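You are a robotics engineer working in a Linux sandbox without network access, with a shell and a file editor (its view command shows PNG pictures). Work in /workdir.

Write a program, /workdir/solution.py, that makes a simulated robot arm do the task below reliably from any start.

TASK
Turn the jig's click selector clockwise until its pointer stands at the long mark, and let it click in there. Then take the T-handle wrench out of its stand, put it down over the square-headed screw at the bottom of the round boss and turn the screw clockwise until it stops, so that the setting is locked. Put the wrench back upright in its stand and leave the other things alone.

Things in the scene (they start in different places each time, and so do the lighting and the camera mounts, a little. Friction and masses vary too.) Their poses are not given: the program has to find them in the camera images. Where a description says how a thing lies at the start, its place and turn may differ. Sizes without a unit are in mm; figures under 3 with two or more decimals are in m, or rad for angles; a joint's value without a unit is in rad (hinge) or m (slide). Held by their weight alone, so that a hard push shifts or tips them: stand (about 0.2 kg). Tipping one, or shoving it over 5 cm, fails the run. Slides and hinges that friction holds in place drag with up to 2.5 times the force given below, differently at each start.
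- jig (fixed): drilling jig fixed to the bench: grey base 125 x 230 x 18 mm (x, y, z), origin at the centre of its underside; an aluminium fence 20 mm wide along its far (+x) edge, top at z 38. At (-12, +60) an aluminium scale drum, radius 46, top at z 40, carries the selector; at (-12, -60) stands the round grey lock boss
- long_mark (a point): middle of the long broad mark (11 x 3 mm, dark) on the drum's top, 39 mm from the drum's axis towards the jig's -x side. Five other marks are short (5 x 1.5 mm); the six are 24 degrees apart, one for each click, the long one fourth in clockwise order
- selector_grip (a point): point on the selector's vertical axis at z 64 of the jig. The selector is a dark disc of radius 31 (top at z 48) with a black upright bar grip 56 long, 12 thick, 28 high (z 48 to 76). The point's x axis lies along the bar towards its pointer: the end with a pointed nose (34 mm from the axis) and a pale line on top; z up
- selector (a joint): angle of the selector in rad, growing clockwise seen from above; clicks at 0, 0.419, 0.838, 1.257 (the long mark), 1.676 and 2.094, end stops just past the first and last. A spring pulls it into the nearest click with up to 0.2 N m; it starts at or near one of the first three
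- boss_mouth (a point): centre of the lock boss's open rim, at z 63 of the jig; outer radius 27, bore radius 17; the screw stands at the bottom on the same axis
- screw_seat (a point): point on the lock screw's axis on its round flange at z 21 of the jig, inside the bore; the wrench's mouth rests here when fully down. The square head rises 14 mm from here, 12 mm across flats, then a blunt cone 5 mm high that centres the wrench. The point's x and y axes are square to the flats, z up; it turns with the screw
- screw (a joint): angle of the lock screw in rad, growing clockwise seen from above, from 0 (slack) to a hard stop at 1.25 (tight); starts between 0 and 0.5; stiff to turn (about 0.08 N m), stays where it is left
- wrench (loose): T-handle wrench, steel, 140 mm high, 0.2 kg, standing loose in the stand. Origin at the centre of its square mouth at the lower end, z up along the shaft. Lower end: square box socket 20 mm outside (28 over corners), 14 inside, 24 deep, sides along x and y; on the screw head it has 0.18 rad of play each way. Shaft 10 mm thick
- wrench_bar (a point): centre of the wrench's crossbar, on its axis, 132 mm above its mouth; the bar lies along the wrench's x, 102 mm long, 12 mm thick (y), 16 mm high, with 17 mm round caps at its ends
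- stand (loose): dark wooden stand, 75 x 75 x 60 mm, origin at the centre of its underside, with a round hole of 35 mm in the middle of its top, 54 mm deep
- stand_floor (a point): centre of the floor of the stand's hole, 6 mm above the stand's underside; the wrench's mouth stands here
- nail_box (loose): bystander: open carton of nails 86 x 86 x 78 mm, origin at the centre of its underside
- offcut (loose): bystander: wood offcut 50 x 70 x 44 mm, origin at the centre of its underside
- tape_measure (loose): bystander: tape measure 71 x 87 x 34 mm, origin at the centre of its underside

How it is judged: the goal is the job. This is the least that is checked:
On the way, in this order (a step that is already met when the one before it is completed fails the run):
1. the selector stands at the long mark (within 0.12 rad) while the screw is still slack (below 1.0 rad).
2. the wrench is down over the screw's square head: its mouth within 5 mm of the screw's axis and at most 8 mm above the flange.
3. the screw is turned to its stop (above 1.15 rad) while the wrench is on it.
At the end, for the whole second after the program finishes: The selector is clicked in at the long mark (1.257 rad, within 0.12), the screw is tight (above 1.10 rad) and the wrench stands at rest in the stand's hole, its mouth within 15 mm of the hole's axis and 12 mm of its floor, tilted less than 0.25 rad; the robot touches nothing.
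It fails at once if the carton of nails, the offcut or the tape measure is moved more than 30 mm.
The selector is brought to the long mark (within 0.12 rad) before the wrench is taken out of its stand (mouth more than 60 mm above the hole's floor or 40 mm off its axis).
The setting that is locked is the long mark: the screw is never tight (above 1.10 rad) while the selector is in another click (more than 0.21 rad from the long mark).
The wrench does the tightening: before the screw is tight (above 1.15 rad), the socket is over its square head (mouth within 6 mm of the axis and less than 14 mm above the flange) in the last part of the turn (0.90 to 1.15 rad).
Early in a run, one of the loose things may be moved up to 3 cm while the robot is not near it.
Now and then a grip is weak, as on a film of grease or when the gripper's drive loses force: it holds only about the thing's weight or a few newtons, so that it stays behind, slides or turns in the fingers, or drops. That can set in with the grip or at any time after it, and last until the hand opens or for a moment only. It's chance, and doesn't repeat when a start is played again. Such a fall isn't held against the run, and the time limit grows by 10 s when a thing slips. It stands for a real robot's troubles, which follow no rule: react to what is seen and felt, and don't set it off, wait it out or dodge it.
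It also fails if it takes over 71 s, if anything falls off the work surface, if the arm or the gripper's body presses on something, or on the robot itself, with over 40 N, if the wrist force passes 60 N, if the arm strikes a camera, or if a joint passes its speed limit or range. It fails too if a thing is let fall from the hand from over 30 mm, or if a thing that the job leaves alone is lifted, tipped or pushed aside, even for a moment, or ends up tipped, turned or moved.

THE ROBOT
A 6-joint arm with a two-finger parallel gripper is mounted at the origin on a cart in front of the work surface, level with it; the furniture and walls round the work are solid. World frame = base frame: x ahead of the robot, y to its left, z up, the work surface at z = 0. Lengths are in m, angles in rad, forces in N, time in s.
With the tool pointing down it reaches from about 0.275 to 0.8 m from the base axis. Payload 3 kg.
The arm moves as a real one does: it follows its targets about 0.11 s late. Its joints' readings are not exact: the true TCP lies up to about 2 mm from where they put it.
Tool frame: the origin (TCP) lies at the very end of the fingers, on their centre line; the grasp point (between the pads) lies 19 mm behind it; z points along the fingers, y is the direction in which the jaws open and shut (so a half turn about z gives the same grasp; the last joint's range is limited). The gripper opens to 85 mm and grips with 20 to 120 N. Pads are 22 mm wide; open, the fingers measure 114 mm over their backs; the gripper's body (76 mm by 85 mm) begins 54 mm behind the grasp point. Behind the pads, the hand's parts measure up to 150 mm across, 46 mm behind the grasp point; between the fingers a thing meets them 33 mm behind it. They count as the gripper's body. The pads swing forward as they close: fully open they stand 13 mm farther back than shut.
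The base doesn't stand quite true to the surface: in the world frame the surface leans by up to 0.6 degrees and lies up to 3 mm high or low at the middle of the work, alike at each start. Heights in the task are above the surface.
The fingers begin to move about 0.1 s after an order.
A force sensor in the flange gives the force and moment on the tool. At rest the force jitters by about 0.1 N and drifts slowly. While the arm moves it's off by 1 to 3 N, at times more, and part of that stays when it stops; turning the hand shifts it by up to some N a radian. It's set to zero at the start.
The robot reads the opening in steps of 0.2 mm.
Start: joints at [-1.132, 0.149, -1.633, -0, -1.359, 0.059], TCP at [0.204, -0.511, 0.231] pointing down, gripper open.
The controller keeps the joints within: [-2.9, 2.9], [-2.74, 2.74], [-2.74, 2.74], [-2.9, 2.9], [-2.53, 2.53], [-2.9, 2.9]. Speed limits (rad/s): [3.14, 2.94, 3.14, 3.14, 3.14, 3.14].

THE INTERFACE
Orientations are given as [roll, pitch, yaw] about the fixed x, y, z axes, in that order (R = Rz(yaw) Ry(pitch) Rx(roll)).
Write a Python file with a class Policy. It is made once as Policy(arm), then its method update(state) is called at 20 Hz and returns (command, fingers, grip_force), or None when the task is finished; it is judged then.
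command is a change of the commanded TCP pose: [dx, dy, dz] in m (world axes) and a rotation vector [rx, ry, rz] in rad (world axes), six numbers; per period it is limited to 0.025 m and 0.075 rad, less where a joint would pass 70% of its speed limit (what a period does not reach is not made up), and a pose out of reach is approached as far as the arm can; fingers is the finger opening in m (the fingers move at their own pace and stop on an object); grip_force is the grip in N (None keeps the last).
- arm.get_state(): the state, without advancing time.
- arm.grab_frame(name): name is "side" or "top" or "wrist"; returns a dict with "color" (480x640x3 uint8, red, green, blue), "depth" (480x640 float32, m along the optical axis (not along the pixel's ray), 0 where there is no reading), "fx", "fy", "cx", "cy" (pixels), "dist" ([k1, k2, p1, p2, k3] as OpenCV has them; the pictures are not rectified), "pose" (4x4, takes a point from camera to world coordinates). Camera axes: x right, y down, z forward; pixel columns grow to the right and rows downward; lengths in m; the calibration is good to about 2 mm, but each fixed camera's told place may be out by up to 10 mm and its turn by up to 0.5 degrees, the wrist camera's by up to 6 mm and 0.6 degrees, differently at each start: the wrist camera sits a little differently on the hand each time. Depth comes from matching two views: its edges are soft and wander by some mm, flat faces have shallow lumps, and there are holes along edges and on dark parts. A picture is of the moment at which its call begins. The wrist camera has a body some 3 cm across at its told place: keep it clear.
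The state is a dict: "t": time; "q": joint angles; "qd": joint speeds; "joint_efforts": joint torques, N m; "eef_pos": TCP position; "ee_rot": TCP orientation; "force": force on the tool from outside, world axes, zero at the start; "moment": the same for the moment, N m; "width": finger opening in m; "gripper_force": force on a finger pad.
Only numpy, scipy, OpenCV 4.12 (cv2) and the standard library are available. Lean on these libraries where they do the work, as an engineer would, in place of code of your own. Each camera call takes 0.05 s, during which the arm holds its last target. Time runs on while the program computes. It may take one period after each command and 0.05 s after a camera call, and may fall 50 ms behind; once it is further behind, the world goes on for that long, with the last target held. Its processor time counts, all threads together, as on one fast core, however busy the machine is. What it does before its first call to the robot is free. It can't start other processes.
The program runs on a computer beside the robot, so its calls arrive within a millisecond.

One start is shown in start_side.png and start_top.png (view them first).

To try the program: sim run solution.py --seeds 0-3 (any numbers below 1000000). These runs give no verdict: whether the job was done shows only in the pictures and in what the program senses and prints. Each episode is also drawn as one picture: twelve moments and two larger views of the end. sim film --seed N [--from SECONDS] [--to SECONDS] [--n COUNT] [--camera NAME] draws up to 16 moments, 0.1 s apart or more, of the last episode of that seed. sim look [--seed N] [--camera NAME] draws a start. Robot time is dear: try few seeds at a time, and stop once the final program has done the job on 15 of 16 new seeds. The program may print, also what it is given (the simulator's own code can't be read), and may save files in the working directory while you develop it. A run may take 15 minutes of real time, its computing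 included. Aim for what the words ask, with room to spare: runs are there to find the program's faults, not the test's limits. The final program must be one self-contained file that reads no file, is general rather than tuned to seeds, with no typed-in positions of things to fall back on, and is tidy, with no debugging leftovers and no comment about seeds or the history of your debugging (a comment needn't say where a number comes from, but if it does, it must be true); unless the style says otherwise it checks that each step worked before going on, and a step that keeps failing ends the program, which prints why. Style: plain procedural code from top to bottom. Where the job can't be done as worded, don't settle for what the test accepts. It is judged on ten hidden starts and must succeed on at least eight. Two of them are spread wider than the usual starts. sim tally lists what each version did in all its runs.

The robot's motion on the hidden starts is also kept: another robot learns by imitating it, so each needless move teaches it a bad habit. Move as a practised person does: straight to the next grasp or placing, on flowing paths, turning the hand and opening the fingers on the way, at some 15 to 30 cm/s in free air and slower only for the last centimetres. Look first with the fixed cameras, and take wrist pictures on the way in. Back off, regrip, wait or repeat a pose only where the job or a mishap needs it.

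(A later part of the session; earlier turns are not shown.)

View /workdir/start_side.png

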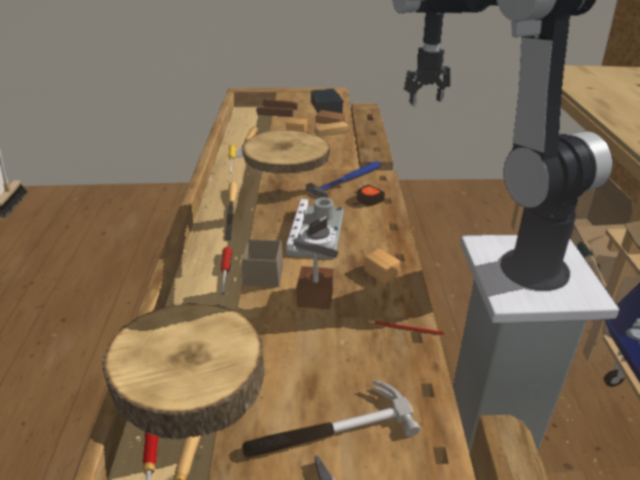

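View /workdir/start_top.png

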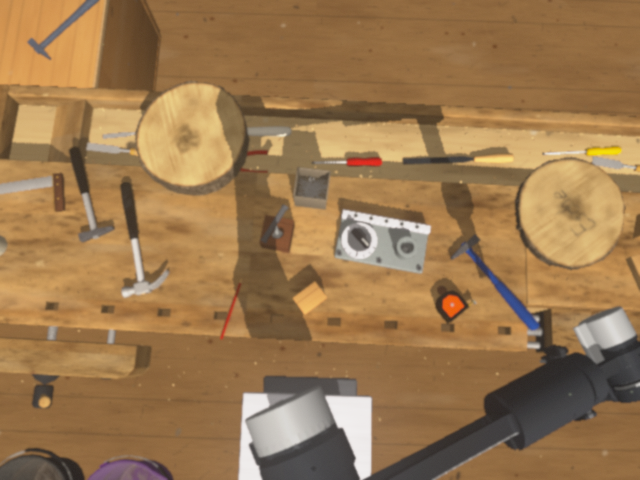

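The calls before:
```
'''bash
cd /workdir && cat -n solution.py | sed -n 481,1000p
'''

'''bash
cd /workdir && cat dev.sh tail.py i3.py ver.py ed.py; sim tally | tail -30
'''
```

```text
   481	    seen = points[~on_fingers & (wrench_surface(rotation.inv().apply(points - mouth)) < 0.012)]
   482	    if len(seen) < 50:
   483	        return mouth, rotation
   484	    new_mouth, new_rotation, fitting = fit_wrench(seen, mouth, rotation)
   485	    print("   shaft", len(seen), len(fitting), mouth.round(4), new_mouth.round(4), new_rotation.apply(UP).round(3))
   486	    return (new_mouth, new_rotation) if len(fitting) > 0.6 * len(seen) else (mouth, rotation)
   487	
   488	
   489	def calibrate(bot):
   490	    """Solve for the wrist camera's errors and the drum's and boss's places from all sightings so far.
   491	
   492	    The unknowns are the camera's shift and turn in the hand's frame, the drum and the boss (three each),
   493	    and the time by which a colour picture trails its pose.
   494	    """
   495	    def sighting(hand, seen):
   496	        ray = hand[:3, :3] @ bot.told_mount[:3, :3] @ seen
   497	        row = np.c_[-hand[:3, :3], np.cross(ray, hand[:3, :3].T).T, np.zeros((3, 7))]
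   498	        return row, (hand @ bot.told_mount)[:3, 3] + ray
   499	
   500	    spread = np.r_[[0.003] * 3, [0.004] * 3, [0.05] * 6, 0.008]
   501	    rows, values = [np.diag(1 / spread)], [np.r_[np.zeros(6), bot.drum, bot.boss, 0.003] / spread]
   502	    if bot.fingertips is not None:
   503	        row, value = sighting(np.eye(4), bot.fingertips)
   504	        noise = np.array([0.0006, 0.0002, 0.001])
   505	        rows.append(row / noise[:, None])
   506	        values.append((value - OPEN_TIPS) / noise)
   507	    for column, hand, seen, drift, sideways in bot.sightings:
   508	        noise = np.array([sideways, sideways, 0.001]) + 0.0015 * np.linalg.norm(drift)
   509	        row, value = sighting(hand, seen)
   510	        row[:, column:column + 3], row[:, 12] = np.eye(3), drift
   511	        rows.append(row / noise[:, None])
   512	        values.append(value / noise)
   513	    solution = np.linalg.lstsq(np.vstack(rows), np.concatenate(values), rcond=None)[0]
   514	    bot.mount_shift, bot.mount_turn, bot.drum, bot.boss = solution[:12].reshape(4, 3)
   515	    print("   calib", (solution * 1000).round(1).tolist(), "res", abs(np.vstack(rows) @ solution - np.concatenate(values))[12:].max().round(1))
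   516	    if len({column for column, *_ in bot.sightings}) == 2:
   517	        across = bot.drum - bot.boss
   518	        bot.jig_yaw = nearest(np.arctan2(-across[0], across[1]), 2 * np.pi, bot.jig_yaw)
   519	
   520	
   521	# ---------------------------------------------------------------- motion
   522	# A lead point runs along straight lines; the hand follows a moving average of it, which rounds every corner.
   523	
   524	def grip_sags(bot):
   525	    return bot.state["gripper_force"] < 0.85 * bot.grip
   526	
   527	
   528	def tick(bot, halves=2):
   529	    """Advance the lead point and send one command."""
   530	    if bot.holding and bot.state["width"] < 0.003:
   531	        raise Mishap("the wrench slipped out of the fingers")
   532	    bot.wary |= bot.holding and grip_sags(bot)
   533	    for _ in range(halves + bot.owed):
   534	        gap = bot.goal - bot.trail[-1]
   535	        time_left = max(np.linalg.norm(gap[:3]) / bot.speed, np.linalg.norm(gap[3:]) / bot.turn_rate, HALF_PERIOD)
   536	        bot.trail = np.vstack([bot.trail[1:], bot.trail[-1] + gap * HALF_PERIOD / time_left])
   537	    bot.owed = 0
   538	    wanted = BLEND @ bot.trail
   539	    step = np.r_[limit(wanted[:3] - bot.sent[:3], 0.0245), limit(wanted[3:] - bot.sent[3:], 0.073)]
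   540	    turn = (attitude(bot.sent + step) * attitude(bot.sent).inv()).as_rotvec()
   541	    bot.sent = bot.sent + step
   542	    yield np.r_[step[:3], turn], bot.fingers, bot.grip
   543	
   544	
   545	def aim(bot, goal, speed=FAST, turn_rate=TURN_RATE):
   546	    bot.goal, bot.speed, bot.turn_rate = np.array(goal), speed, turn_rate
   547	
   548	
   549	def lead_arrived(bot):
   550	    return np.allclose(bot.trail[-1], bot.goal, atol=1e-6)
   551	
   552	
   553	def glide(bot, goal, speed=FAST, turn_rate=TURN_RATE):
   554	    """Run the lead point to a goal. The hand is still under way on return, so the next move blends in."""
   555	    aim(bot, goal, speed, turn_rate)
   556	    while not lead_arrived(bot):
   557	        yield from tick(bot)
   558	
   559	
   560	def carry_on(bot, seconds):
   561	    for _ in range(round(seconds / (2 * HALF_PERIOD))):
   562	        yield from tick(bot)
   563	
   564	
   565	def near_goal(bot, within):
   566	    return np.linalg.norm(bot.state["eef_pos"] - bot.goal[:3]) < within
   567	
   568	
   569	def arrive(bot, within):
   570	    """Carry on until the hand is this near its goal, or as near as it gets."""
   571	    for _ in range(120):
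   572	        if near_goal(bot, within) and abs(bot.sent - bot.goal)[3:].max() < 0.02:
   573	            return
   574	        if np.allclose(bot.sent, bot.goal) and abs(bot.state["qd"]).max() < 0.01:
   575	            return
   576	        yield from tick(bot)
   577	
   578	
   579	def nudge(bot, shift, yaw=0.0):
   580	    """Displace the whole motion at once, without smoothing."""
   581	    bot.trail = bot.trail + pose(shift, yaw)
   582	    bot.goal = bot.goal + pose(shift, yaw)
   583	
   584	
   585	def halt(bot):
   586	    bot.trail = np.tile(bot.sent, (len(BLEND), 1))
   587	    bot.goal = bot.sent.copy()
   588	
   589	
   590	def stop_sinking(bot):
   591	    """Break off a descent at once; any other motion runs out smoothly."""
   592	    bot.trail[:, 2] = np.maximum(bot.trail[:, 2], bot.state["eef_pos"][2])
   593	    bot.goal = bot.trail[-1].copy()
   594	
   595	
   596	def felt(bot, rest, contact):
   597	    """Force since the state `rest` on a point given in the hand's frame; sideways, the moments tell it better."""
   598	    lever = hand_frame(bot.state)[:3, :3] @ (contact - SENSOR)
   599	    moment, lift = bot.state["moment"] - rest["moment"], bot.state["force"][2] - rest["force"][2]
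   600	    return np.array([(moment[1] + lever[0] * lift) / lever[2], (lever[1] * lift - moment[0]) / lever[2], lift])
   601	
   602	
   603	def give_way(bot, force, threshold):
   604	    """Yield sideways to a force beyond a threshold."""
   605	    nudge(bot, limit(0.00003 * excess(force * [1, 1, 0], threshold), 0.0003))
   606	
   607	
   608	def snapshot(bot):
   609	    """Take a wrist picture on the move; longer steps before and after it bridge the camera's pause."""
   610	    before = bot.state
   611	    yield from tick(bot, 3)
   612	    bot.owed = 1
   613	    frame = dict(bot.arm.grab_frame("wrist"))
   614	    frame["hand"] = frame["pose"] @ np.linalg.inv(bot.told_mount)
   615	    frame["motion"] = hand_frame(bot.state) @ np.linalg.inv(hand_frame(before))
   616	    frame["interval"] = bot.state["t"] - before["t"]
   617	    mount = bot.told_mount.copy()
   618	    mount[:3, :3] = Rotation.from_rotvec(bot.mount_turn).as_matrix() @ mount[:3, :3]
   619	    mount[:3, 3] += bot.mount_shift
   620	    frame["pose"] = frame["hand"] @ mount
   621	    return frame
   622	
   623	
   624	def close_fingers(bot, grip):
   625	    """Close on a bar; True if something of a bar's thickness is between the pads."""
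   626	    bot.fingers, bot.grip = 0.0, grip
   627	    for _ in range(12):
   628	        yield from tick(bot)
   629	        if not grip_sags(bot):
   630	            break
   631	    return 0.004 < bot.state["width"] < 0.016
   632	
   633	
   634	def open_fingers(bot):
   635	    bot.fingers, bot.holding = OPEN, False
   636	    free = min(bot.state["width"] + 0.005, 0.03)
   637	    for _ in range(14):
   638	        yield from tick(bot)
   639	        if bot.state["width"] > free:
   640	            break
   641	
   642	
   643	# ---------------------------------------------------------------- the selector
   644	
   645	def look_at_jig(bot):
   646	    """Take a wrist picture and update all that it shows of the jig. Returns the picture."""
   647	    frame = yield from snapshot(bot)
   648	    drum = None if bot.holding else find_drum(frame, bot.drum)
   649	    boss = find_boss(frame, bot.boss)
   650	    for column, found in ((6, drum), (9, boss)):
   651	        if found is not None:
   652	            point, noise = found
   653	            earlier = (frame["motion"] @ np.r_[point, 1.0])[:3]
   654	            drift = (lift_to(frame, earlier, point[2] - earlier[2]) - point) / frame["interval"]
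   655	            seen = np.linalg.solve(frame["pose"], np.r_[point, 1.0])[:3]
   656	            bot.sightings.append((column, frame["hand"], seen, drift, noise))
   657	    calibrate(bot)
   658	    angle = None if drum is None else read_selector(frame, drum[0], bot.jig_yaw)
   659	    if angle is not None:
   660	        bot.selector = angle
   661	    if boss is not None:
   662	        score, angle = read_screw(frame, boss[0], bot.jig_yaw)
   663	        weight = max(score - 0.38, 0.0) ** 2
   664	        bot.screw_weight += weight
   665	        bot.screw += (np.clip(angle, 0.0, SCREW_STOP) - bot.screw) * weight / bot.screw_weight
   666	    plane = bench_plane(point_cloud(frame, 8)[0])
   667	    if plane is not None:
   668	        bot.bench_slopes.append(np.clip(plane[:2], -0.015, 0.015))
   669	    return frame
   670	
   671	
   672	def set_selector(bot, click):
   673	    """Turn the selector to the long mark, and see it there on the way up."""
   674	    bearing = np.arctan2(bot.drum[1], bot.drum[0])
   675	    flip = nearest(0.0, np.pi, bearing - bot.jig_yaw - CLICK)
   676	
   677	    def over(height, angle):
   678	        return pose(bot.drum + height * UP, bot.jig_yaw + flip + LONG_MARK - (click if angle is None else angle))
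   679	
   680	    # The way in curves past the boss, so that the camera sees down its bore.
   681	    yaw = over(0.0, None)[3]
   682	    yield from glide(bot, pose(bot.boss - 0.06 * heading(yaw) + 0.135 * UP, yaw))
   683	    for pause in (0.05, 0.15, 0.15):
   684	        aim(bot, over(0.085, bot.selector), 0.2)
   685	        yield from carry_on(bot, pause)
   686	        yield from look_at_jig(bot)
   687	
   688	    for _ in range(4):
   689	        yield from glide(bot, over(0.075, bot.selector), 0.2)
   690	        yield from look_at_jig(bot)
   691	        if bot.selector is not None:
   692	            aim(bot, over(0.016, bot.selector), MEDIUM)
   693	            yield from carry_on(bot, 0.15)
   694	            yield from look_at_jig(bot)
   695	            yield from glide(bot, over(0.016, bot.selector), MEDIUM)
   696	            yield from arrive(bot, 0.008)
   697	            rest = bot.state
   698	            if (yield from close_fingers(bot, SELECTOR_GRIP)):
   699	                aim(bot, over(0.016, LONG_MARK), SLOW, 0.85)
   700	                for _ in range(80):
   701	                    turned = abs(bot.sent[3] - bot.goal[3]) < 0.002
   702	                    if turned and abs(bot.state["moment"][2] - rest["moment"][2]) < 1.0 or bot.state["width"] > 0.017:
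   703	                        break
   704	                    give_way(bot, felt(bot, rest, np.zeros(3)), 15.0)
   705	                    yield from tick(bot)
   706	                halt(bot)
   707	            yield from open_fingers(bot)
   708	        bot.selector = None
   709	        yield from glide(bot, pose(bot.drum + 0.15 * UP, bot.goal[3]))
   710	        yield from look_at_jig(bot)
   711	        if bot.selector is None:
   712	            yield from arrive(bot, 0.005)
   713	            yield from look_at_jig(bot)
   714	        if bot.selector is not None and abs(bot.selector - LONG_MARK) < 0.08:
   715	            return
   716	        print("The selector is not seen at the long mark; trying again.")
   717	    raise Failure("the selector could not be set to the long mark")
   718	
   719	
   720	# ---------------------------------------------------------------- the wrench
   721	
   722	def holder_floor(bot, point):
   723	    """Floor centre of the holder nearer to a point: the screw's flange or the stand's hole. And whether it's the former."""
   724	    on_screw = np.linalg.norm((point - bot.boss)[:2]) < np.linalg.norm((point - bot.hole)[:2])
   725	    return (bot.boss - BORE_DEPTH * UP if on_screw else bot.hole - HOLE_DEPTH * UP), on_screw
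   726	
   727	
   728	def update_stand(bot, frame):
   729	    hole = find_hole(frame, bot.hole)
   730	    if hole is not None:
   731	        bot.hole, bot.hole_seen = hole, True
   732	
   733	
   734	def look_at_wrench(bot):
   735	    """Take a wrist picture and update the standing wrench's crossbar and the stand; True if the bar was seen."""
   736	    frame = yield from snapshot(bot)
   737	    found = find_bar(frame, bot.bar)
   738	    if found is not None:
   739	        bot.bar, bot.bar_along = found
   740	        if not bot.hole_seen:
   741	            bot.hole = bot.bar - (BAR_HEIGHT - HOLE_DEPTH) * UP
   742	    if not holder_floor(bot, bot.bar)[1]:
   743	        update_stand(bot, frame)
   744	    return found is not None
   745	
   746	
   747	def grasp_pose(bot, standoff):
   748	    """The hand in line with the standing wrench, `standoff` short of the grasp, at the yaw nearest its present one."""
   749	    floor, _ = holder_floor(bot, bot.bar)
   750	    along, lean = bot.bar_along, excess((bot.bar - floor) * [1, 1, 0], 0.008)
   751	    axis = unit(np.r_[-np.mean(bot.bench_slopes, 0), 1.0])
   752	    if standoff < 0.05 and (lean.any() or abs(along[2]) > 0.07):
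   753	        axis = 1.4 * lean + BAR_HEIGHT * UP
   754	        axis = unit(axis - along * (axis @ along))
   755	    along = unit(along - axis * (along @ axis)) * np.copysign(1.0, along @ heading(bot.goal[3]))
   756	    yaw, pitch, roll = Rotation.from_matrix(np.c_[along, np.cross(axis, along), axis]).as_euler("ZYX")
   757	    return pose(bot.bar + (standoff - PAD_CENTRE) * axis, nearest(yaw, 2 * np.pi, bot.goal[3]), pitch, roll)
   758	
   759	
   760	def take_wrench(bot):
   761	    """Grasp the standing wrench by the middle of its crossbar, looking on the way in."""
   762	    will_turn = holder_floor(bot, bot.bar)[1] and not bot.tight
   763	    yaw = pick_yaw(np.arctan2(bot.bar_along[1], bot.bar_along[0]), np.pi, bot.bar, bot.goal[3],
   764	                   SCREW_STOP - bot.screw + 0.4 if will_turn else 0.0)
   765	    yield from glide(bot, pose(bot.bar + 0.071 * UP, yaw))
   766	    yield from carry_on(bot, 0.15)
   767	    for _ in range(3):
   768	        if (yield from look_at_wrench(bot)):
   769	            break
   770	        yield from arrive(bot, 0.005)
   771	    else:
   772	        raise Mishap("the wrench is not standing where it was expected")
   773	    yield from glide(bot, grasp_pose(bot, 0.049), MEDIUM)
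   774	    yield from look_at_wrench(bot)
   775	    yield from glide(bot, grasp_pose(bot, 0.0), MEDIUM)
   776	    yield from arrive(bot, 0.006)
   777	    if not (yield from close_fingers(bot, WRENCH_GRIP)):
   778	        raise Mishap("the fingers missed the crossbar")
   779	    bot.holding, bot.wary, bot.askew, bot.by_shaft = True, False, False, False
   780	    bot.mouth_in_hand, bot.pitch_in_hand = MOUTH_IN_HAND, 0.0
   781	    # The pitch that the camera would read now is the zero against which a slip is measured.
   782	    along = attitude(bot.goal).inv().apply(bot.bar_along)
   783	    bot.pitch_zero = -np.arctan(along[2] / along[0])
   784	
   785	
   786	def holding_pose(bot, mouth, yaw):
   787	    """The hand pose that holds the wrench upright with its mouth at a point."""
   788	    p = pose(mouth, yaw, -bot.pitch_in_hand)
   789	    p[:3] -= attitude(p).apply(bot.mouth_in_hand)
   790	    return p
   791	
   792	
   793	def mouth_position(bot):
   794	    return (hand_frame(bot.state) @ np.r_[bot.mouth_in_hand, 1.0])[:3]
   795	
   796	
   797	def check_hold(bot, frame):
   798	    """Update the wrench's place in the hand from a picture; True if it has just been found to have slipped."""
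   799	    if bot.by_shaft:
   800	        bot.mouth_in_hand, bot.turn_in_hand = find_held_shaft(frame, bot.mouth_in_hand, bot.turn_in_hand)
   801	        bot.pitch_in_hand = np.arctan2(*bot.turn_in_hand.apply(UP)[[0, 2]])
   802	        return False
   803	    found = find_held_bar(frame)
   804	    if found is None:
   805	        return False
   806	    bar, pitch = found[0], found[1] - bot.pitch_zero
   807	    mouth = bar - BAR_HEIGHT * np.array([np.sin(pitch), 0.0, np.cos(pitch)])
   808	    slipped = not bot.askew and np.linalg.norm(mouth - MOUTH_IN_HAND) > 0.006
   809	    if slipped:
   810	        print("The wrench has slipped in the fingers.")
   811	        bot.askew = bot.wary = True
   812	    bot.mouth_in_hand, bot.pitch_in_hand = (mouth, pitch) if bot.askew else (mouth[2] * UP, 0.0)
   813	    return slipped
   814	
   815	
   816	def set_down_again(bot, floor):
   817	    """Break off a lift and lower the wrench back to where it stood."""
   818	    halt(bot)
   819	    yield from arrive(bot, 0.003)
   820	    check_hold(bot, (yield from snapshot(bot)))
   821	    drop = mouth_position(bot)[2] - floor[2] - 0.02
   822	    if drop > 0:
   823	        yield from glide(bot, bot.goal - pose(drop * UP, 0.0), 0.06)
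   824	        yield from arrive(bot, 0.004)
   825	    yield from feel_down(bot, floor)
   826	
   827	
   828	def carry_to(bot, top, yaw):
   829	    """Draw the wrench out of its holder and head for the point above `top`; returns as the hand nears it."""
   830	    height = max(bot.boss[2], bot.hole[2]) + CARRY
   831	    rise = height - (bot.goal[:3] + attitude(bot.goal).apply(bot.mouth_in_hand))[2]
   832	    if rise > 0.02:
   833	        floor, _ = holder_floor(bot, mouth_position(bot))
   834	        axis = attitude(bot.goal).apply([np.sin(bot.pitch_in_hand), 0.0, np.cos(bot.pitch_in_hand)])
   835	        # The arm bows towards its base as it starts upwards; aiming a little outwards keeps the socket clear.
   836	        outwards = 0.0025 * unit(bot.goal[:3] * [1, 1, 0])
   837	        yield from glide(bot, bot.goal + pose(0.02 * axis + outwards, 0.0), SLOW)
   838	        yield from glide(bot, bot.goal + pose((rise - 0.03) * axis - outwards, 0.0), MEDIUM)
   839	        aim(bot, bot.goal + pose(0.01 * axis, 0.0), MEDIUM)
   840	        if check_hold(bot, (yield from snapshot(bot))):
   841	            yield from set_down_again(bot, floor)
   842	            raise Mishap("the grip is too weak to carry it")
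   843	    yield from glide(bot, holding_pose(bot, np.r_[top[:2], height], yaw))
   844	
   845	
   846	def lower_into(bot, top, depth, yaw):
   847	    """Lower the mouth briskly to a depth in the opening at `top`; after any sign of a weak grip, only up to it."""
   848	    yield from glide(bot, holding_pose(bot, top + 0.025 * UP, yaw), MEDIUM)
   849	    aim(bot, holding_pose(bot, top + 0.012 * UP, yaw), SLOW)
   850	    bot.wary = bot.askew
   851	    check_hold(bot, (yield from snapshot(bot)))
   852	    if not bot.wary:
   853	        aim(bot, holding_pose(bot, top - depth * UP, yaw), SLOW)
   854	        for _ in range(30):
   855	            if near_goal(bot, 0.0045):
   856	                return
   857	            yield from tick(bot)
   858	            if bot.wary:
   859	                stop_sinking(bot)
   860	                break
   861	    yield from arrive(bot, 0.003)
   862	    check_hold(bot, (yield from snapshot(bot)))
   863	    if mouth_position(bot)[2] > top[2]:
   864	        yield from glide(bot, holding_pose(bot, top + 0.005 * UP, yaw), SLOW)
   865	        yield from arrive(bot, 0.003)
   866	
   867	
   868	def feel_down(bot, floor, wriggle=0.0):
   869	    """Lower the mouth to `floor`, giving way sideways and rocking it round if it catches; True if it got there."""
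   870	    rest, caught, rocked = bot.state, 0, 0.0
   871	    halt(bot)
   872	    for _ in range(200):
   873	        force = felt(bot, rest, bot.mouth_in_hand)
   874	        left = mouth_position(bot)[2] - floor[2]
   875	        if left < 0.004 and force[2] > 3.0 or left < 0.0012:
   876	            print("   down", (mouth_position(bot) - floor).round(4), force.round(1), "caught", caught)
   877	            return True
   878	        if force[2] > 4.0:
   879	            caught += 1
   880	            if caught == 6 and bot.wary:
   881	                check_hold(bot, (yield from snapshot(bot)))
   882	            if caught > (80 if wriggle else 30):
   883	                break
   884	        rock = wriggle * np.sin(max(caught - 10, 0) * 2 * np.pi / 48)
   885	        stride = 0.0008 if left > 0.011 else np.clip(0.2 * left - 0.0003, 0.0002, 0.0014)
   886	        sink = stride * np.clip(1 - force[2] / 7.0, 0, 1) - 0.0005 * (force[2] > 20.0)
   887	        slack = 2.5 if left < 0.011 or bot.by_shaft else 0.3
   888	        nudge(bot, limit(0.00025 * excess(force * [1, 1, 0], slack), 0.0004) - sink * UP, rock - rocked)
   889	        rocked = rock
   890	        yield from tick(bot)
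   891	    return False
   892	
   893	
   894	def seat_wrench(bot):
   895	    """Put the held wrench down over the screw's head."""
   896	    for _ in range(4):
   897	        yaw = pick_yaw(bot.jig_yaw - bot.screw, np.pi / 2, bot.boss, bot.goal[3], SCREW_STOP - bot.screw + 0.6)
   898	        yield from carry_to(bot, bot.boss, yaw)
   899	        check_hold(bot, (yield from look_at_jig(bot)))
   900	        yield from lower_into(bot, bot.boss, BORE_DEPTH - 0.018, nearest(bot.jig_yaw - bot.screw, np.pi / 2, yaw))
   901	        if (yield from feel_down(bot, bot.boss + (0.0015 - BORE_DEPTH) * UP, 0.3)):
   902	            check_hold(bot, (yield from snapshot(bot)))
   903	            if mouth_position(bot)[2] < bot.boss[2] - BORE_DEPTH + 0.006:
   904	                return
   905	        print("The wrench did not go down over the screw; trying again.")
   906	    raise Failure("the wrench will not go over the screw's head")
   907	
   908	
   909	def turn_screw(bot):
   910	    """Turn the seated wrench clockwise until the screw stops."""
   911	    if bot.askew:
   912	        raise Mishap("the wrench sits askew in the fingers")
   913	    start, rest = bot.sent[3], bot.state
   914	    bot.screw += nearest(bot.jig_yaw - start - bot.screw, np.pi / 2, 0.0)
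   915	    to_stop = SCREW_STOP - bot.screw + PLAY
   916	    screw_before, bot.screw_weight = bot.screw, 0.001
   917	    aim(bot, bot.goal - pose(np.zeros(3), to_stop + 0.55))
   918	    while bot.state["moment"][2] - rest["moment"][2] < 0.5:
   919	        turned = start - bot.sent[3]
   920	        bot.screw = np.clip(screw_before + turned - PLAY, screw_before, SCREW_STOP)
   921	        if bot.state["width"] > 0.015 or turned > to_stop + 0.54:
   922	            raise Mishap("the wrench does not follow the hand")
   923	        bot.turn_rate = 0.9 if start - bot.trail[-1, 3] < to_stop + 0.05 else 0.35
   924	        give_way(bot, felt(bot, rest, bot.mouth_in_hand), 5.0)
   925	        yield from tick(bot)
   926	    halt(bot)
   927	    print("   stop at", screw_before + start - bot.sent[3] - PLAY)
   928	    if start - bot.sent[3] < to_stop + 0.08:
   929	        raise Mishap("the wrench jammed short of the screw's stop")
   930	    bot.tight = True
   931	    yield from glide(bot, bot.goal + pose(np.zeros(3), 0.22))
   932	
   933	
   934	def stand_wrench(bot, yaw):
   935	    """Stand the held wrench in the stand's hole and let go."""
   936	    for _ in range(3):
   937	        yield from carry_to(bot, bot.hole, yaw)
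   938	        frame = yield from snapshot(bot)
   939	        check_hold(bot, frame)
   940	        update_stand(bot, frame)
   941	        yield from lower_into(bot, bot.hole, HOLE_DEPTH - 0.002, yaw)
   942	        if (yield from feel_down(bot, bot.hole - HOLE_DEPTH * UP)):
   943	            break
   944	        print("The wrench did not go down into the stand; trying again.")
   945	    else:
   946	        raise Failure("the wrench will not go into its stand")
   947	    bot.bar = mouth_position(bot) + BAR_HEIGHT * UP
   948	    yield from open_fingers(bot)
   949	    yield from glide(bot, bot.goal + pose(0.075 * attitude(bot.goal).apply(UP), 0.0), MEDIUM)
   950	
   951	
   952	def put_back(bot):
   953	    """Return the wrench to its stand and see it upright there from above."""
   954	    yield from stand_wrench(bot, pick_yaw(bot.goal[3], 0.5, bot.hole, bot.goal[3]))
   955	    yield from arrive(bot, 0.008)
   956	    seen = yield from look_at_wrench(bot)
   957	    if not seen or np.linalg.norm(bot.bar - bot.hole - (BAR_HEIGHT - HOLE_DEPTH) * UP) > 0.012:
   958	        raise Mishap("the wrench does not stand upright in its stand")
   959	
   960	
   961	# ---------------------------------------------------------------- after a mishap
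   962	
   963	def points_in_the_way(bot, hand, points):
   964	    """How many of the points the slightly open hand and its camera would meet on their way in to a pose."""
   965	    x, y, z = attitude(hand).inv().apply(points - hand[:3]).T
   966	    camera = bot.told_mount[:3, 3]
   967	    fingers = (box(x, abs(y) - 0.018, 0.024, 0.010) < 0) & (z > -0.001)
   968	    backs = (box(x, abs(y) - 0.022, 0.026, 0.018) < 0) & (z > 0.008)
   969	    knuckles = (box(x, y, 0.04, 0.14) < 0) & (z > 0.048)
   970	    body = (box(x, y, 0.085, 0.10) < 0) & (z > 0.068)
   971	    lens = (np.hypot(x - camera[0], y - camera[1]) < 0.032) & (z > camera[2] - 0.028)
   972	    return np.count_nonzero(fingers | backs | knuckles | body | lens)
   973	
   974	
   975	def plan_shaft_grasp(bot, mouth, axis, obstacles, bench):
   976	    """A free grasp on a lying wrench's shaft, with the hand leaning towards the crossbar; or None.
   977	
   978	    The lean spares the hand part of the quarter turn that sets the wrench upright.
   979	    """
   980	    bearing, incline = np.arctan2(mouth[1], mouth[0]), np.arcsin(axis[2])
   981	    options = []
   982	    choices = itertools.product((0.008, 0.002), (1, -1), (0.55, 0.4), (0.085, 0.095, 0.104, 0.075))
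   983	    for rank, (depth, side, lean, station) in enumerate(choices):
   984	        yaw = nearest(np.arctan2(side * axis[1], side * axis[0]), 2 * np.pi, bearing)
   985	        hand = pose(mouth + station * axis, yaw, side * np.clip(lean - incline, -0.3, 0.6))
   986	        fingers = attitude(hand).apply(UP)
   987	        room = hand[2] - bench - 0.001 - 0.011 * abs(np.sin(hand[4]))
   988	        hand[:3] -= min(room / fingers[2], depth) * fingers
   989	        cost = points_in_the_way(bot, hand, obstacles) + 1000 * (abs(yaw - bearing) > 2.2)
   990	        options.append((cost + 0.5 * rank, hand))
   991	    cost, hand = min(options, key=lambda option: option[0])
   992	    print("   plan", [round(o[0]) for o in options], hand.round(3))
   993	    return hand if cost < 60 else None
   994	
   995	
   996	def pick_up_fallen(bot, mouth, rotation, points, heights):
   997	    """Take the lying wrench by its shaft, turn it upright and stand it in the stand."""
   998	    axis = rotation.apply(UP)
   999	    bench = np.median((points[:, 2] - heights)[np.linalg.norm((points - mouth - 0.08 * axis)[:, :2], axis=1) < 0.06])
  1000	    hand = plan_shaft_grasp(bot, mouth, axis, points[heights > 0.005], bench)
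```

```text
cat solution.py tail.py $2 > dev.py; sim run dev.py --seeds $1

import pickle as _pk, traceback as _tb, builtins as _b, os as _os
_P = Policy
_now = [0]
def print(*a): _b.print("%5.2f" % _now[0], *a)
class _Arm:
    def __init__(s, arm): s.arm = arm; s.n = 0; s.dir = None
    def get_state(s): return s.arm.get_state()
    def grab_frame(s, n):
        f = s.arm.grab_frame(n)
        if s.dir is None:
            s.dir = '/workdir/data/r_%d' % (int(f['color'].sum()) % 9000 + 1000); _os.makedirs(s.dir, exist_ok=True); _b.print(s.dir); s.log = open(s.dir + '/log', 'wb')
        _pk.dump(dict(f, tag=n, st=s.st, cal=(s.bot.mount_shift, s.bot.mount_turn), bot={k: v for k, v in vars(s.bot).items() if k != 'arm'}), open(s.dir + '/f%02d' % s.n, 'wb')); s.n += 1
        return f
class Policy(_P):
    def __init__(s, arm):
        s.a = _Arm(arm); super().__init__(s.a); s.log = []; s.a.bot = s.bot
    def update(s, st):
        s.a.st = st; _now[0] = st['t']
        try: r = super().update(st)
        except Exception: _b.print(_tb.format_exc()); r = None
        g = s.steps; names = []
        while g is not None and hasattr(g, 'gi_code'): names.append(g.gi_code.co_name); g = g.gi_yieldfrom
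        s.log.append((st, s.bot.sent.copy(), names)); _pk.dump(s.log[-1], s.a.log); s.a.log.flush()
        return r
_P2=Policy
class Policy(_P2):
    def update(s,st):
        r=super().update(st)
        if r is None: return r
        n=s.log[-1][2]
        if not hasattr(s,'t0') and TRIGGER(s.bot,n,st): s.t0=st['t'];print('INJECT',st['eef_pos'].round(3))
        if hasattr(s,'t0') and st['t']-s.t0<DUR-.01: return r[0],WID,r[2]
        return r
DUR,WID=.3,.02
def TRIGGER(b,n,st): return 'seat_wrench' in n and np.linalg.norm((st['eef_pos']-b.hole)[:2])>.07
def TRIGGER(b,n,st): return 'put_back' in n and 'lower_into' in n and st['eef_pos'][2]<b.hole[2]+.138
_job=job
def job(bot):
    yield from _job(bot)
    y=pick_yaw(bot.goal[3],.3,bot.boss,bot.goal[3])
    yield from glide(bot,pose(np.r_[(bot.boss-.06*heading(y))[:2],.21],y)); yield from arrive(bot,.002)
    f=yield from snapshot(bot); print('VERIFY screw',read_screw(f,bot.boss,bot.jig_yaw))
_job=job
def job(bot):
    yield from _job(bot)
    y=pick_yaw(bot.goal[3],.3,bot.boss,bot.goal[3])
    yield from glide(bot,pose(np.r_[(bot.boss-.06*heading(y))[:2],.21],y)); yield from arrive(bot,.002)
    f=yield from snapshot(bot); print('VERIFY screw',read_screw(f,bot.boss,bot.jig_yaw))
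s=open('solution.py').read()
def sub(a,b,new):
    global s
    i=s.index(a);j=s.index(b,i);s=s[:i]+new+s[j:]
def rep(a,b):
    global s
    assert s.count(a)==1,(s.count(a),a);s=s.replace(a,b)
def done(): open('solution.py','w').write(s)
versions 1-8: 27 runs
version 9, dev.py: 2 runs, on seeds 6,10; peak wrist force 23 N, highest fall 0 mm, largest shift of a thing to be left alone 0 mm
version 10, dev.py: 1 runs, on seeds 11; peak wrist force 19 N, highest fall 72 mm, largest shift of a thing to be left alone 0 mm
version 11, dev.py: 1 runs, on seeds 12; peak wrist force 34 N, highest fall 16 mm, largest shift of a thing to be left alone 0 mm
version 12, dev.py: 1 runs, on seeds 13; peak wrist force 62 N, highest fall 39 mm, largest shift of a thing to be left alone 0 mm
version 13, dev.py: 1 runs, on seeds 14; peak wrist force 22 N, highest fall 0 mm, largest shift of a thing to be left alone 0 mm
version 14, dev.py: 1 runs, on seeds 15; peak wrist force 36 N, highest fall 0 mm, largest shift of a thing to be left alone 0 mm
version 15, dev.py: 1 runs, on seeds 11; peak wrist force 61 N, highest fall 70 mm, largest shift of a thing to be left alone 0 mm
version 16, dev.py: 1 runs, on seeds 15; peak wrist force 29 N, highest fall 0 mm, largest shift of a thing to be left alone 0 mm
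version 17, dev.py: 1 runs, on seeds 13; peak wrist force 60 N, highest fall 45 mm, largest shift of a thing to be left alone 0 mm
version 18, dev.py: 4 runs, on seeds 15-18; peak wrist force 28 N, highest fall 0 mm, largest shift of a thing to be left alone 0 mm
version 19, dev.py: 1 runs, on seeds 11; peak wrist force 17 N, highest fall 62 mm, largest shift of a thing to be left alone 0 mm
version 20, dev.py: 1 runs, on seeds 19; peak wrist force 26 N, highest fall 12 mm, largest shift of a thing to be left alone 0 mm
The program as it stands hasn't run.
```

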